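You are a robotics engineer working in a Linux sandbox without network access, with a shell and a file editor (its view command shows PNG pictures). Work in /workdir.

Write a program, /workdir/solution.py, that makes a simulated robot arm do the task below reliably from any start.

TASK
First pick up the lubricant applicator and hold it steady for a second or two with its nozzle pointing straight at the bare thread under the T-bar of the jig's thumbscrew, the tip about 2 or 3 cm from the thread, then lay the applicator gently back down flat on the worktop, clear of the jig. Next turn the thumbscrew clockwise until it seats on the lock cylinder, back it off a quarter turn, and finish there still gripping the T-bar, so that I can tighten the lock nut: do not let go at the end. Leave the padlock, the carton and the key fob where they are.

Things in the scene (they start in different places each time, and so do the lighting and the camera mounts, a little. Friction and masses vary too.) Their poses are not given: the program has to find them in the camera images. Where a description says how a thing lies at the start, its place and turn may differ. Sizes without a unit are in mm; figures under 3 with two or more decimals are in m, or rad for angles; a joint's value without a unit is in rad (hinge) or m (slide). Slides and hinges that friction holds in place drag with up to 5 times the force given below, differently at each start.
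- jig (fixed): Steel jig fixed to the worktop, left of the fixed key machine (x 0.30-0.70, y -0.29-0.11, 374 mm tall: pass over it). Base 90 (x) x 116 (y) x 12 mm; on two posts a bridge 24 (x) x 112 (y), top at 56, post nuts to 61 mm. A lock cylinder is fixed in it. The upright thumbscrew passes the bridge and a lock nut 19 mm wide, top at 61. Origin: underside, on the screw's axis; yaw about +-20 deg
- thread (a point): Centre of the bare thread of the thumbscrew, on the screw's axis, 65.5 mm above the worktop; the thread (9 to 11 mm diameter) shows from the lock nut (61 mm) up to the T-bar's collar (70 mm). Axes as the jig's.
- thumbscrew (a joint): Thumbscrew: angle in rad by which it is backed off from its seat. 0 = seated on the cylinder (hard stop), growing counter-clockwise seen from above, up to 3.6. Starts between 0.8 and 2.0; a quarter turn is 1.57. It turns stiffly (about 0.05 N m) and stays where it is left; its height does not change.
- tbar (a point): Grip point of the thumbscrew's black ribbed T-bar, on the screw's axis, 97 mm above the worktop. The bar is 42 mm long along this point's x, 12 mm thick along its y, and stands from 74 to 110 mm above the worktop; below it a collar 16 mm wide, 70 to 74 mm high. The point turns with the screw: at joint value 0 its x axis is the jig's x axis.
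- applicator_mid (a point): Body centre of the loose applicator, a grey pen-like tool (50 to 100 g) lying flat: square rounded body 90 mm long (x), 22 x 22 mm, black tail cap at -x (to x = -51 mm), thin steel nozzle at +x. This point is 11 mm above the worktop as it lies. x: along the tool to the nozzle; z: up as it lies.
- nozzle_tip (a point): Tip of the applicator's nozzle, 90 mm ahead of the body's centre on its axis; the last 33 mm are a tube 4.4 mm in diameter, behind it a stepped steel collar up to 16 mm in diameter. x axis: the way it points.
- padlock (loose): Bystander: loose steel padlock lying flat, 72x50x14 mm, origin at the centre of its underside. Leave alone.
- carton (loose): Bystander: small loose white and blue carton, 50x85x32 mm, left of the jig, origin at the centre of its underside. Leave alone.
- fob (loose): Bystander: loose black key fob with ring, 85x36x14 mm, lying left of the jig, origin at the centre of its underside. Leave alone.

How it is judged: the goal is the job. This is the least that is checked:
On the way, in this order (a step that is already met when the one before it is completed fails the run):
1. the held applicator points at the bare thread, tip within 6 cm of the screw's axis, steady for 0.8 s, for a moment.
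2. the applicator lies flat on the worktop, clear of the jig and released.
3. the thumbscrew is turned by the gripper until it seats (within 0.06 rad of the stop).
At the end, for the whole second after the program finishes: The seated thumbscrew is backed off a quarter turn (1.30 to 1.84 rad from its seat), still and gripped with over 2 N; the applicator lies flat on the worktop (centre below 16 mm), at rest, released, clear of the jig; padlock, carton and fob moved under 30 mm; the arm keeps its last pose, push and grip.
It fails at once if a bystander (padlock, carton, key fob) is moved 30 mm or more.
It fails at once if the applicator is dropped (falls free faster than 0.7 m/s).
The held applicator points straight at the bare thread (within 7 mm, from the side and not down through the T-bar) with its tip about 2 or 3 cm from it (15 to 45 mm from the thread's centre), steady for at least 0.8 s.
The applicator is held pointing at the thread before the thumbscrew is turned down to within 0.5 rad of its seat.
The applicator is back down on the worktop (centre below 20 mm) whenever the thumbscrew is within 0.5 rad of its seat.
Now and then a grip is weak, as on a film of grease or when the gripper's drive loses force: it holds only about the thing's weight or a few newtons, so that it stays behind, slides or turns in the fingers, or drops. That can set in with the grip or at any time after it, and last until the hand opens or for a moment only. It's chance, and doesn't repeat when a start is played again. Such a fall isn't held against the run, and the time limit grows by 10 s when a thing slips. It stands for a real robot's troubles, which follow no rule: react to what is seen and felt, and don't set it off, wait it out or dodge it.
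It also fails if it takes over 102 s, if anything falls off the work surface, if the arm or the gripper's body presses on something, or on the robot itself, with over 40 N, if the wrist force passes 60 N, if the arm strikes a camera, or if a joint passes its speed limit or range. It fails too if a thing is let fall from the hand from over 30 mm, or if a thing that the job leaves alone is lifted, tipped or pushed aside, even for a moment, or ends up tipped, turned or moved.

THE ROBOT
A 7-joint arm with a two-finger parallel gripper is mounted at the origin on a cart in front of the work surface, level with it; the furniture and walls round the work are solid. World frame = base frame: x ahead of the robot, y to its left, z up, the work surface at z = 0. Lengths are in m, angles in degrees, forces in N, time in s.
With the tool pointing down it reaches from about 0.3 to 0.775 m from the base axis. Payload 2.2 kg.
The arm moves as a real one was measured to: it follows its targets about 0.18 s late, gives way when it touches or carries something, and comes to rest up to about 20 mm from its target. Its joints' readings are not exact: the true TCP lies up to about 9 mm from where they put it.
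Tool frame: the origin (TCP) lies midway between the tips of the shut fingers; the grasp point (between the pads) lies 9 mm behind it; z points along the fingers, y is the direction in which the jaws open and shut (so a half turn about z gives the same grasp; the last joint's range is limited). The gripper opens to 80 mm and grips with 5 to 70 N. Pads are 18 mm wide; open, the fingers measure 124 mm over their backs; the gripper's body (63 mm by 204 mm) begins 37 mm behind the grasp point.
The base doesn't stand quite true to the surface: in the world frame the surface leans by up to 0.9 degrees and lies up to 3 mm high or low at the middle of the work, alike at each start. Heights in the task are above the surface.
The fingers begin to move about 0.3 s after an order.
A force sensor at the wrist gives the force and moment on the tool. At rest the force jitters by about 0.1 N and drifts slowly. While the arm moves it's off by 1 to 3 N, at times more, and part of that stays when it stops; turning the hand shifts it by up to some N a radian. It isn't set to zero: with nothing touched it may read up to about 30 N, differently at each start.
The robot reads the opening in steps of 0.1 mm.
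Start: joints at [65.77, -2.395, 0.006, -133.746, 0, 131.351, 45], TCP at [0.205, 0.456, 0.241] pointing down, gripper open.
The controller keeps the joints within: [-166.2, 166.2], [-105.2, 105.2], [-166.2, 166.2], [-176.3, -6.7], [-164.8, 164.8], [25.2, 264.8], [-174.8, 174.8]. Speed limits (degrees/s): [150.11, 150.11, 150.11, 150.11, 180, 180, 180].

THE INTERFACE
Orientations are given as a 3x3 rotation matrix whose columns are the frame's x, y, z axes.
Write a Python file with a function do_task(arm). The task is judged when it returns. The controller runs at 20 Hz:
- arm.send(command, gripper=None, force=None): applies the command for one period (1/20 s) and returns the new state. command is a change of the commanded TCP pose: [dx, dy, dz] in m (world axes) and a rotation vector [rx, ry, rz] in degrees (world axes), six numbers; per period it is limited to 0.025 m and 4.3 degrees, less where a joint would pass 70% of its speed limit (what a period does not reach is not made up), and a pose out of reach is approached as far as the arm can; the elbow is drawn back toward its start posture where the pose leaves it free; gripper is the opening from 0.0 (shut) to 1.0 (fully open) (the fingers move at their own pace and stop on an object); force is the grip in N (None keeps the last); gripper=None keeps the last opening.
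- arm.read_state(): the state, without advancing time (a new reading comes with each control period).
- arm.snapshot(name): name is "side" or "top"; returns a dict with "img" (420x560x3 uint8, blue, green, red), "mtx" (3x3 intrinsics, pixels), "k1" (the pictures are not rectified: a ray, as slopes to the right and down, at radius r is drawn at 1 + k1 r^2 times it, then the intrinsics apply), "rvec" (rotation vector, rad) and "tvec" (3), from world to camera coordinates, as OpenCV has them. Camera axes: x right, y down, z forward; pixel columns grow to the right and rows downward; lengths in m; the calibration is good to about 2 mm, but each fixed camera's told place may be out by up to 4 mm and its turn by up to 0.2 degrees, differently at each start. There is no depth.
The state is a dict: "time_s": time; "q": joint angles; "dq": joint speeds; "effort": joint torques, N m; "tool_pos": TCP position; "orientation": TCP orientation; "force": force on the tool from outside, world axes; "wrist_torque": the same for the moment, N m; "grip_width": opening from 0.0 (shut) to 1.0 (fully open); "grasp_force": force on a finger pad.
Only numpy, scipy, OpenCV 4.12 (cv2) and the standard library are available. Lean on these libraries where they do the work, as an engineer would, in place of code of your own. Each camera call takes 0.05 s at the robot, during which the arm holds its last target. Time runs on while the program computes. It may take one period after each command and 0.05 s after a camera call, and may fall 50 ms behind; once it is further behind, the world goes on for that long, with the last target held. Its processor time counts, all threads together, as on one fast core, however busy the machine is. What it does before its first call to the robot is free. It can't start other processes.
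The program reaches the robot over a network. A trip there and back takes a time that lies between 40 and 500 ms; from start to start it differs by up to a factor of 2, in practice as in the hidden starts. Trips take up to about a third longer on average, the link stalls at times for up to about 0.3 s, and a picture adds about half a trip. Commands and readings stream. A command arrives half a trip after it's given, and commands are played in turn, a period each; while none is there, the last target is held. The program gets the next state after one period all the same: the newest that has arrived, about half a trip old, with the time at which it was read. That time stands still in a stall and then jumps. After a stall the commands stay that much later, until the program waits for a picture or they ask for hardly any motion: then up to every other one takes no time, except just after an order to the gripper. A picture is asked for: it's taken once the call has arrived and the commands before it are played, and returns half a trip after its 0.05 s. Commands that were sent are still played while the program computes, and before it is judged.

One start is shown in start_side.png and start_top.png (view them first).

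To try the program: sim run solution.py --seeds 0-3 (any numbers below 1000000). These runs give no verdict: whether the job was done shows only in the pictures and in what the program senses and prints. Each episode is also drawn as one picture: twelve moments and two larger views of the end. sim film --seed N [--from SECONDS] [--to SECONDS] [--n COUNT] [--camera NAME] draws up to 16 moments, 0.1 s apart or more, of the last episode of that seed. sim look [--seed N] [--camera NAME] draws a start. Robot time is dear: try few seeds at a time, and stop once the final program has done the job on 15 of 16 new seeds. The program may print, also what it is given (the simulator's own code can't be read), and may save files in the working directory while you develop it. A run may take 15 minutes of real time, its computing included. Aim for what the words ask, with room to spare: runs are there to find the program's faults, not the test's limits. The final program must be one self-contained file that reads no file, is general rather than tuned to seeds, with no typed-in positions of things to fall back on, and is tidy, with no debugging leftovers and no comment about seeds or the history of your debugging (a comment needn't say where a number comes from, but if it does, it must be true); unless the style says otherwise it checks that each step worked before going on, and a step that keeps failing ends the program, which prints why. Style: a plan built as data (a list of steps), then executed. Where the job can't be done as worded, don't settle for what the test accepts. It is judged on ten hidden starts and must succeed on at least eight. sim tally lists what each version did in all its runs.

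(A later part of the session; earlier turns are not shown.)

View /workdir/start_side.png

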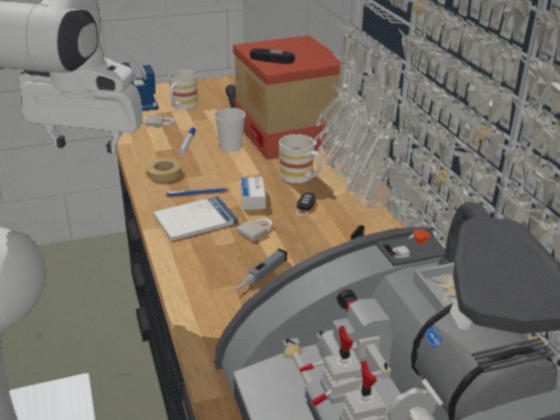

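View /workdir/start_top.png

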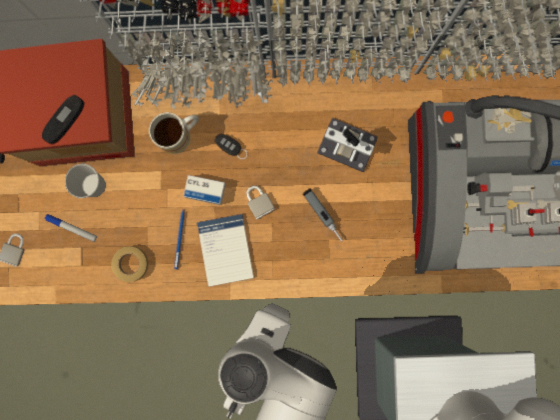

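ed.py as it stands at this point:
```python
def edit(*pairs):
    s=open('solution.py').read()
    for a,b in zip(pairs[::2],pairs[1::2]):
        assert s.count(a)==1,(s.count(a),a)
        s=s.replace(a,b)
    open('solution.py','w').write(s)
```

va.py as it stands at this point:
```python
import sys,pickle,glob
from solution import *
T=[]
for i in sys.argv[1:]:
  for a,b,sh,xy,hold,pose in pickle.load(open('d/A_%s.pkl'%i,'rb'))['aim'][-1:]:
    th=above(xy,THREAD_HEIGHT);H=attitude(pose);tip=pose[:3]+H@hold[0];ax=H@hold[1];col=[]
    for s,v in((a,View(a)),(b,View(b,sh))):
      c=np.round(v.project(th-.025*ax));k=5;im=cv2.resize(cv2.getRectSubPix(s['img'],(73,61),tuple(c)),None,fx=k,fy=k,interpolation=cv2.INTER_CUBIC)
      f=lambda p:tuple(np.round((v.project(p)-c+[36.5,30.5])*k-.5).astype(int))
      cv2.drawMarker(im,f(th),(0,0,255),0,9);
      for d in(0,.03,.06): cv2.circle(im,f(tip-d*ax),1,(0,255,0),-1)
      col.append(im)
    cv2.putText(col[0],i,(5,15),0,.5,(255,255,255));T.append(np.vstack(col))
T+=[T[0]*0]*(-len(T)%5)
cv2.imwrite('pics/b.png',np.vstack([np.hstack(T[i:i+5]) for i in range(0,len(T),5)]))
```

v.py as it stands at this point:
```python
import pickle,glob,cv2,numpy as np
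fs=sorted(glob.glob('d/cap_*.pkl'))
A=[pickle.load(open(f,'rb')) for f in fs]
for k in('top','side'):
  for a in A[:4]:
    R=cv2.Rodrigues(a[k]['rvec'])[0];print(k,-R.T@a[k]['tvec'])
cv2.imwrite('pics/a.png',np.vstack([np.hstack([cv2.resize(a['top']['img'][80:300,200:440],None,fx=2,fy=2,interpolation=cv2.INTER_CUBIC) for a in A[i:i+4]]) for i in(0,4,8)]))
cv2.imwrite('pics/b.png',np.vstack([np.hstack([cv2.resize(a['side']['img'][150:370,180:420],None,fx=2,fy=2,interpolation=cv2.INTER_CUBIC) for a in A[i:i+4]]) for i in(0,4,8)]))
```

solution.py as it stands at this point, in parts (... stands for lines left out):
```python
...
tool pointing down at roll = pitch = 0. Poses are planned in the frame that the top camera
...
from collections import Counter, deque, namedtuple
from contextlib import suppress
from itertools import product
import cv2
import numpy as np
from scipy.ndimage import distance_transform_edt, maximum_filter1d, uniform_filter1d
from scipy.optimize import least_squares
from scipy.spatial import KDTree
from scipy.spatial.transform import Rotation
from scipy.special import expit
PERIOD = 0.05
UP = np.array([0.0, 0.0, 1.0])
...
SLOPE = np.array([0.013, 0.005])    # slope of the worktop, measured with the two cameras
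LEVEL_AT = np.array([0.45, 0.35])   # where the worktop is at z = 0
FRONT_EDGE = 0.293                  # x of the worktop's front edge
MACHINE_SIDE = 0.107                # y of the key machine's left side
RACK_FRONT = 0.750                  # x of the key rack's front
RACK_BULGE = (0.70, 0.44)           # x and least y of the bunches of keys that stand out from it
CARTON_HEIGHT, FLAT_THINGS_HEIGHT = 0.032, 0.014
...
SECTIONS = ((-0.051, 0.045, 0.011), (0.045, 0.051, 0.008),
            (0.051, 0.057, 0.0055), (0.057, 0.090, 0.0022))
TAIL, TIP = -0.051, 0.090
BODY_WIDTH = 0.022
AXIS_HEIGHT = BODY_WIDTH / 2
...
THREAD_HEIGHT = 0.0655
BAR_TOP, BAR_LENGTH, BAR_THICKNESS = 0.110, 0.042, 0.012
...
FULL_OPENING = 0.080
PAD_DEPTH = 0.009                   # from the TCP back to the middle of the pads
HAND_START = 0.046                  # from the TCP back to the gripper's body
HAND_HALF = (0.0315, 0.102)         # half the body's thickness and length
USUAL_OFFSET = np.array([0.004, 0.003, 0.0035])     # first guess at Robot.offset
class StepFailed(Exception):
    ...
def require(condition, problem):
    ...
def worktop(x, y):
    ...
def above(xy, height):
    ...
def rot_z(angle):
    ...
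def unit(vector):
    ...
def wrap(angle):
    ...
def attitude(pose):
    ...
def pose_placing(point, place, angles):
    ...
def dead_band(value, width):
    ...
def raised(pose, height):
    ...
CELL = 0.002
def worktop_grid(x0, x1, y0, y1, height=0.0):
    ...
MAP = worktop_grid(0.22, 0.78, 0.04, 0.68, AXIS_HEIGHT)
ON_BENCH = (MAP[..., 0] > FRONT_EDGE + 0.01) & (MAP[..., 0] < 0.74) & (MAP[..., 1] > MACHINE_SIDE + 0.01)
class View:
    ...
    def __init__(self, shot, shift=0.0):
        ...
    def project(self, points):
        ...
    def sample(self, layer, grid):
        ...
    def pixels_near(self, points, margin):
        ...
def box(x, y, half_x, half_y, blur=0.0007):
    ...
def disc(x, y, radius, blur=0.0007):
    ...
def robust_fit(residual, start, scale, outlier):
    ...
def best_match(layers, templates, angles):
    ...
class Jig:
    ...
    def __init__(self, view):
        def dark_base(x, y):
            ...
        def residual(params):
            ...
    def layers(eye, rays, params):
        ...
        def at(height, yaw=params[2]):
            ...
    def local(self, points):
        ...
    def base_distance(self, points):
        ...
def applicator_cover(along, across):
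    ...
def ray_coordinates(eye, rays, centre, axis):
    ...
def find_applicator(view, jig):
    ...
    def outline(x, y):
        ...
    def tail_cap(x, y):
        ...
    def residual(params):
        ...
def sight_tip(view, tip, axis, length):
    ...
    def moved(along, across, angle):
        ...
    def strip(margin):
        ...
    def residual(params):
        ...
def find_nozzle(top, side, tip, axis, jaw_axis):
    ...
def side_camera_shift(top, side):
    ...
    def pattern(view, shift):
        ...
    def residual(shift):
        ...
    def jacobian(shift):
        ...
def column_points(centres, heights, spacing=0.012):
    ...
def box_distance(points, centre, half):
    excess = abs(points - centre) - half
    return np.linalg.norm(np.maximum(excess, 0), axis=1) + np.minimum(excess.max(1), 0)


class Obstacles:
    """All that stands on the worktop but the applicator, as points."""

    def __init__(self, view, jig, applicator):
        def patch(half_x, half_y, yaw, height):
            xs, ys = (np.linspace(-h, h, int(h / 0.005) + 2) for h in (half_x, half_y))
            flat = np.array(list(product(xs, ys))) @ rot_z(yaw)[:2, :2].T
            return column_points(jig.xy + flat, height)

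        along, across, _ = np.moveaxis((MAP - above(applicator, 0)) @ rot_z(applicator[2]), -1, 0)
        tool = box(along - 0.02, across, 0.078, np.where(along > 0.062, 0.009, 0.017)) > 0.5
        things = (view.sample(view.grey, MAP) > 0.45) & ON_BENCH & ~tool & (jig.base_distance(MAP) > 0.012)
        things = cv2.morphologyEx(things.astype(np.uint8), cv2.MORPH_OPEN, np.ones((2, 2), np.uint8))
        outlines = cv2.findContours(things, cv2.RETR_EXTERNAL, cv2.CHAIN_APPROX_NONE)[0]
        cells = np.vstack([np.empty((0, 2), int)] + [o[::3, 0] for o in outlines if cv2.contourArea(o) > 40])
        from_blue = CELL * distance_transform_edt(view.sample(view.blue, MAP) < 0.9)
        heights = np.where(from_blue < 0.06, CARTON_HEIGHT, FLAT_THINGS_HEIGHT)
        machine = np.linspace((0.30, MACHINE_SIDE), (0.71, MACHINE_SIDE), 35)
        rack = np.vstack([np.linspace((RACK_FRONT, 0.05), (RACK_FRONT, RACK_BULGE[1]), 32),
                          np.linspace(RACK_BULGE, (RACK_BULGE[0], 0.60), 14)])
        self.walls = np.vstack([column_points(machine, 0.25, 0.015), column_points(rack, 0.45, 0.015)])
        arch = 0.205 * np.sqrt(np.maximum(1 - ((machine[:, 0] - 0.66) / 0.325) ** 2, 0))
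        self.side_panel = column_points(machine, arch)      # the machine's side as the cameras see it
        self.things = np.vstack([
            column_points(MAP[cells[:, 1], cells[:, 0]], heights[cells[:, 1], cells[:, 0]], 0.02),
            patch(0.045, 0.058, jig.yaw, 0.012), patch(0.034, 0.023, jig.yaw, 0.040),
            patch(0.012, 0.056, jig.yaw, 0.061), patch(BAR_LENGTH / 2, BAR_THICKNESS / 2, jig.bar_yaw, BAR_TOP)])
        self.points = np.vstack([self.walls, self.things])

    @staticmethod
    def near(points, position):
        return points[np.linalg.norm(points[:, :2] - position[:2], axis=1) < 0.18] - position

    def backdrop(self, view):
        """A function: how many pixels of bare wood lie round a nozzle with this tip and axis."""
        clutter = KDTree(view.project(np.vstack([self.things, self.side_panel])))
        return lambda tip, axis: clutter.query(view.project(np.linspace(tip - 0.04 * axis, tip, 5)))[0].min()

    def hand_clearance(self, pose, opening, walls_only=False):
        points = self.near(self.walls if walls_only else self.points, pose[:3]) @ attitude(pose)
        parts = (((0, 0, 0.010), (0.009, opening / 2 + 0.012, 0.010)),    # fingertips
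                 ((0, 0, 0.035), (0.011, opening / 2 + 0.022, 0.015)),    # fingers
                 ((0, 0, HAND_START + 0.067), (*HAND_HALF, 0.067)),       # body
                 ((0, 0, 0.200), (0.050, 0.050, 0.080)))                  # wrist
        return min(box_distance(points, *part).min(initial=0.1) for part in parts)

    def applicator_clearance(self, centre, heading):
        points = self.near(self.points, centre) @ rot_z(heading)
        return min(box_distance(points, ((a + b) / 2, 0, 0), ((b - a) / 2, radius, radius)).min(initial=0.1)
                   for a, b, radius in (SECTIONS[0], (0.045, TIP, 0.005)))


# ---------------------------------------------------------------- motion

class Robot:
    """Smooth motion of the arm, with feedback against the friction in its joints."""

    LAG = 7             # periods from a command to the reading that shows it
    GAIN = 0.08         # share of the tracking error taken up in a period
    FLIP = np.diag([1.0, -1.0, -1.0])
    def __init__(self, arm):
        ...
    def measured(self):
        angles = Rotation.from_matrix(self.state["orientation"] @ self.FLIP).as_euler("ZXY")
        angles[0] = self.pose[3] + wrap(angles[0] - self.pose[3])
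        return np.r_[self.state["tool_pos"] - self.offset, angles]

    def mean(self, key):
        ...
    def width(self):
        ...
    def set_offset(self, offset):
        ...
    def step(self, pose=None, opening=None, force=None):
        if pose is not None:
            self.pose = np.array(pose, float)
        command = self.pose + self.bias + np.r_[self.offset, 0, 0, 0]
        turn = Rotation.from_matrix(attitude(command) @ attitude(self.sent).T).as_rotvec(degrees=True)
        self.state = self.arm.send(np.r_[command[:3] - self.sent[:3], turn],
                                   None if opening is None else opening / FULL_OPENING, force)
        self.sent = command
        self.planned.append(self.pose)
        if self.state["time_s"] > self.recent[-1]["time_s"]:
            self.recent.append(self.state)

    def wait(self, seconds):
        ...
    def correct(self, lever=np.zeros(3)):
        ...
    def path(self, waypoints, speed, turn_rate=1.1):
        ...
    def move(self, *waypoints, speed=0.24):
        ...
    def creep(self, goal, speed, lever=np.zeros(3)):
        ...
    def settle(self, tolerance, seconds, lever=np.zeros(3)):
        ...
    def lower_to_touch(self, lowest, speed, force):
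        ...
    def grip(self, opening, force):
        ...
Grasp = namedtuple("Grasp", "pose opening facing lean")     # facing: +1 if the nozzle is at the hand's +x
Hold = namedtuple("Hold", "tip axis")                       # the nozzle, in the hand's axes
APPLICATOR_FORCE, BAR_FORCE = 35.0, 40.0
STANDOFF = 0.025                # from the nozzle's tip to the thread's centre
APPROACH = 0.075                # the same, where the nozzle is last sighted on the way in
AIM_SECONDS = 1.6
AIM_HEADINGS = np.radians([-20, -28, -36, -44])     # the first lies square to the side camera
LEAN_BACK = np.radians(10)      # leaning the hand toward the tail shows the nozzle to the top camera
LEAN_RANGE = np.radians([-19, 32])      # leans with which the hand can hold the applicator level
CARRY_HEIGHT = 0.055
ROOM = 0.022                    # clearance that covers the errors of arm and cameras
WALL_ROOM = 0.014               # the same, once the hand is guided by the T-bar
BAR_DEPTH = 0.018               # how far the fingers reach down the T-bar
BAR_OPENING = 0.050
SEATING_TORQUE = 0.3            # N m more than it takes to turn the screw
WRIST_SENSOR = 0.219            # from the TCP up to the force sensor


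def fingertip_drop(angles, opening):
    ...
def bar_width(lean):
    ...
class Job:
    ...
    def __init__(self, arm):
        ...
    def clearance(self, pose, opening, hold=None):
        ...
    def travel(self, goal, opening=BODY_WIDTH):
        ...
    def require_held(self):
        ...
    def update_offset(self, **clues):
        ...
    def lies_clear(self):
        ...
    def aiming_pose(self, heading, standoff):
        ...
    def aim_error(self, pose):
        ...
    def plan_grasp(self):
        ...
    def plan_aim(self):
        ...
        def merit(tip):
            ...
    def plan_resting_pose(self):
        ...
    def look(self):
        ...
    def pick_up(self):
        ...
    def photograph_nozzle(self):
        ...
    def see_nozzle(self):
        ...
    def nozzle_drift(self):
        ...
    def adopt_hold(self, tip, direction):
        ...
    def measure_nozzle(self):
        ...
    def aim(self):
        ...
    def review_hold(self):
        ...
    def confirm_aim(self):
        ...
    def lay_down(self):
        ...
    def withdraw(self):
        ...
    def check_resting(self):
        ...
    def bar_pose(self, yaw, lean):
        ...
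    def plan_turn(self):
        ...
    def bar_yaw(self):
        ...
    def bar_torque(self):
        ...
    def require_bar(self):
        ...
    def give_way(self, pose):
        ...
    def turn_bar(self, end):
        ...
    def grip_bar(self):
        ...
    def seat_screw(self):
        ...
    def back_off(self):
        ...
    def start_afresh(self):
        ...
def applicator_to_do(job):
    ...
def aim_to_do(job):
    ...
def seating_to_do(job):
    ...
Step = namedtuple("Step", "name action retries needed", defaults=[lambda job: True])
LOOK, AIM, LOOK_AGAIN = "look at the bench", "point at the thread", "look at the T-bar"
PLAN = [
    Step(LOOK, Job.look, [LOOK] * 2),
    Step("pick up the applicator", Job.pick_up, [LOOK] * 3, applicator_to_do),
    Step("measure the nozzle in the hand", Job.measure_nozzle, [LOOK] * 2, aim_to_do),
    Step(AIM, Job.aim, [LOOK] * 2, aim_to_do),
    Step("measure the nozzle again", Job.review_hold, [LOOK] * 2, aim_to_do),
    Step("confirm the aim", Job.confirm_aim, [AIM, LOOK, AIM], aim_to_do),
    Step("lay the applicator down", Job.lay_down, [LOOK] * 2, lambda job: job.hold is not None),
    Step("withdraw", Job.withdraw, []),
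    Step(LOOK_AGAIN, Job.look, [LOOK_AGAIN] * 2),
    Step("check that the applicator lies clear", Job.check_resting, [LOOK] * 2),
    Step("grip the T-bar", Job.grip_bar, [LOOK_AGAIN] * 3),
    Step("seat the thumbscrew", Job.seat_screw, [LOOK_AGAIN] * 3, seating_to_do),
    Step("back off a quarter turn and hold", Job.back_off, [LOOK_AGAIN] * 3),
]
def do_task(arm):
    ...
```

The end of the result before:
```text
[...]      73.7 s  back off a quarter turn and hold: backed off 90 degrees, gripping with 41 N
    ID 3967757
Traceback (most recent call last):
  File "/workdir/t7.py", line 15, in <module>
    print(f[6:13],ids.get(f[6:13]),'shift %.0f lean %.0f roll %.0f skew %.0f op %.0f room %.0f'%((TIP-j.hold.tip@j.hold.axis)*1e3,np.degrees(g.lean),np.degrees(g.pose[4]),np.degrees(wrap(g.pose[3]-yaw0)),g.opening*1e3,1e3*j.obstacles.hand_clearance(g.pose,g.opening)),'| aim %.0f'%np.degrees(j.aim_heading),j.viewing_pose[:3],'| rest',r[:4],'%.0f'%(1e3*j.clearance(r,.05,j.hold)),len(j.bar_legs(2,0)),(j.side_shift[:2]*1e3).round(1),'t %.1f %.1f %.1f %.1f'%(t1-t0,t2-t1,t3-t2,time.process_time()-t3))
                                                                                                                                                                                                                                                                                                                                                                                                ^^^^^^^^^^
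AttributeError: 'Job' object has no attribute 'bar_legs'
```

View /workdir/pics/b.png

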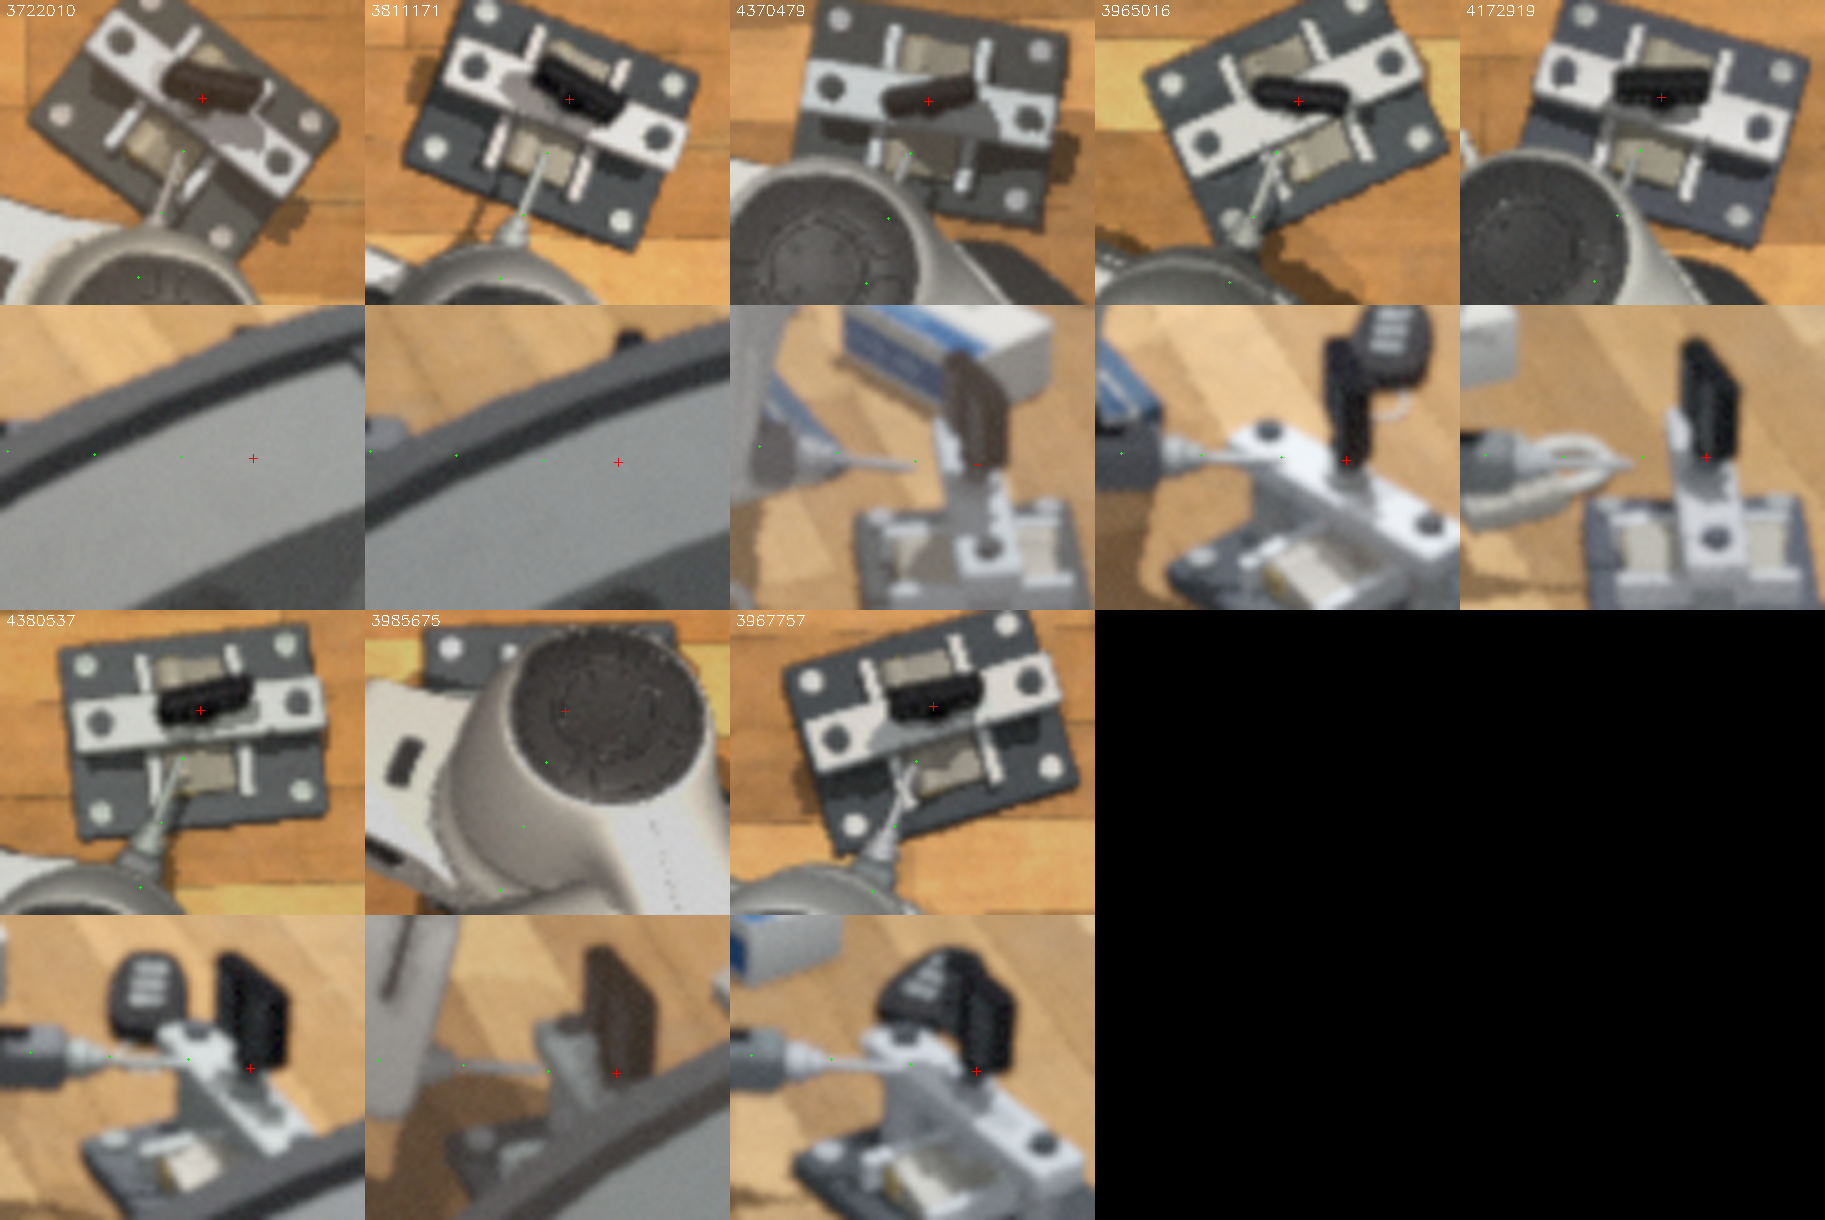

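```bash
cd /workdir; python3 - <<'E' || exit 1
from ed import edit
edit('''    FLIP = np.diag''','''    DROOP = 0.016       # how much lower than it reads the hand hangs, per m of reach
    FLIP = np.diag''',
'''        return np.r_[self.state["tool_pos"] - self.offset, angles]
''','''        position = self.state["tool_pos"] - self.offset
        return np.r_[position - self.droop(position), angles]

    def droop(self, position):
        return self.DROOP * (np.hypot(position[0], position[1]) - 0.5) * UP
''',
"np.r_[self.offset, 0, 0, 0]\n        turn","np.r_[self.offset + self.droop(self.pose), 0, 0, 0]\n        turn",
"BAR_DEPTH = 0.018 ","BAR_DEPTH = 0.021 ")
E
cat > by.py <<'E'
import pickle,glob
from solution import *
T=[]
for f in sorted(glob.glob('d/S_*.pkl')):
    S=pickle.load(open(f,'rb'));L=[s for s in S if s[0]=='top' and s[2]['tool_pos'][0]<.25]
    if len(L)<2: continue
    a,b=L[0][1]['img'],L[-1][1]['img'];d=np.clip(cv2.absdiff(a,b).astype(int)*3,0,255).astype('u1')
    im=cv2.addWeighted(b,.35,d,1,0)[90:310,150:430];cv2.putText(im,f[4:11],(2,12),0,.4,(255,255,255));T.append(cv2.resize(im,None,fx=1.3,fy=1.3))
T+=[T[0]*0]*(-len(T)%5);cv2.imwrite('pics/a.png',np.vstack([np.hstack(T[i:i+5]) for i in range(0,len(T),5)]))
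E
python3 by.py
cat solution.py dev.py logw.py > devrun.py; for s in 104 38; do sim run devrun.py --seeds $s > o_$s.txt 2>&1 & done; wait; cat o_104.txt o_38.txt | sed 's/array//g' | grep -vE ": done|printed|drawn|^1 run"; python3 va.py 4172919 4107485
```

View /workdir/pics/a.png

View /workdir/pics/b.png

```text
seed 104: ran (53.59 s, 0.88 s of it while the program computed)
  peaks (forces smoothed over 0.04 s; joint_speed as a share of its limit): {'wrist_N': 10.28, 'joint_speed': 0.54}
           pick_up (([383.1, 240.5,   3.6]), ([20.5,  0. , -0. ]), 'w', 21.8, 'off', ([4. , 3. , 4.1]), 'tip', ([90. ,  0. ,  6.9]))
           adopt_hold ('tip', ([86.8, -0.4,  8.6]), 'sag -0.2', 'off', ([6.1, 5. , 4.1]))
           drift [0.2 0.6 0. ] moved [113.7 162.3  -6.9]
           aim [ 1.7 24.6]
           adopt_hold ('tip', ([85.8, -0.3,  8.3]), 'sag -0.3', 'off', ([6.1, 5. , 4.1]))
           confirm_aim [ 2.  25.5]
     24.7 s  confirm the aim: the nozzle pointed 2.0 mm off the thread, from 25 mm
           check_resting ('off', ([9.8, 3.8, 4.1]), ([360.3, 268. ,  58.9]))
           seat_screw ('seat-jig 1.5', ([602.5, 376.8]), 'F', ([-4.1, -5.8,  4.4]), 'at', ([ 5.3, -6.3]))
     47.0 s  seat the thumbscrew: the torque rose by 0.38 N m, 1.5 degrees from the jig's axis
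           back_off ('turn 92.2', 'F', ([-4.2, -1.3,  3.1]), 11.9, 41)
     52.1 s  back off a quarter turn and hold: backed off 91 degrees, gripping with 41 N
    ID 4172919
seed 38: ran (55.78 s, 0.9 s of it while the program computed)
  peaks (forces smoothed over 0.04 s; joint_speed as a share of its limit): {'wrist_N': 12.82, 'joint_speed': 0.29}
           pick_up (([460.8, 246.9,   4.7]), ([39.8,  0. , 10. ]), 'w', 21.8, 'off', ([4. , 3. , 2.9]), 'tip', ([-88.6,  -0. ,  -9.3]))
           adopt_hold ('tip', ([-91.9,   0.1, -14.4]), 'sag -5.1', 'off', ([2.4, 5.2, 2.9]))
           drift [ 0.4  1.1 -0.1] moved [141.2  -7.7  19.2]
           aim [ 1.3 22.5]
           adopt_hold ('tip', ([-92.4,   0.3, -14.4]), 'sag -4.7', 'off', ([2.4, 5.2, 2.9]))
           confirm_aim [ 1.1 22. ]
     25.5 s  confirm the aim: the nozzle pointed 1.1 mm off the thread, from 22 mm
           check_resting ('off', ([0.8, 5.6, 2.9]), ([382.5, 303.4, 282.3]))
           seat_screw ('seat-jig -3.4', ([675.1, 225.3]), 'F', ([ 2. , -4.2, -0.3]), 'at', ([  8.1, -12.5]))
     48.9 s  seat the thumbscrew: the torque rose by 0.31 N m, -3.4 degrees from the jig's axis
           back_off ('turn 88.0', 'F', ([-0. ,  1.8, -1.1]), 19.3, 45)
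     54.2 s  back off a quarter turn and hold: backed off 91 degrees, gripping with 45 N
    ID 4107485
```

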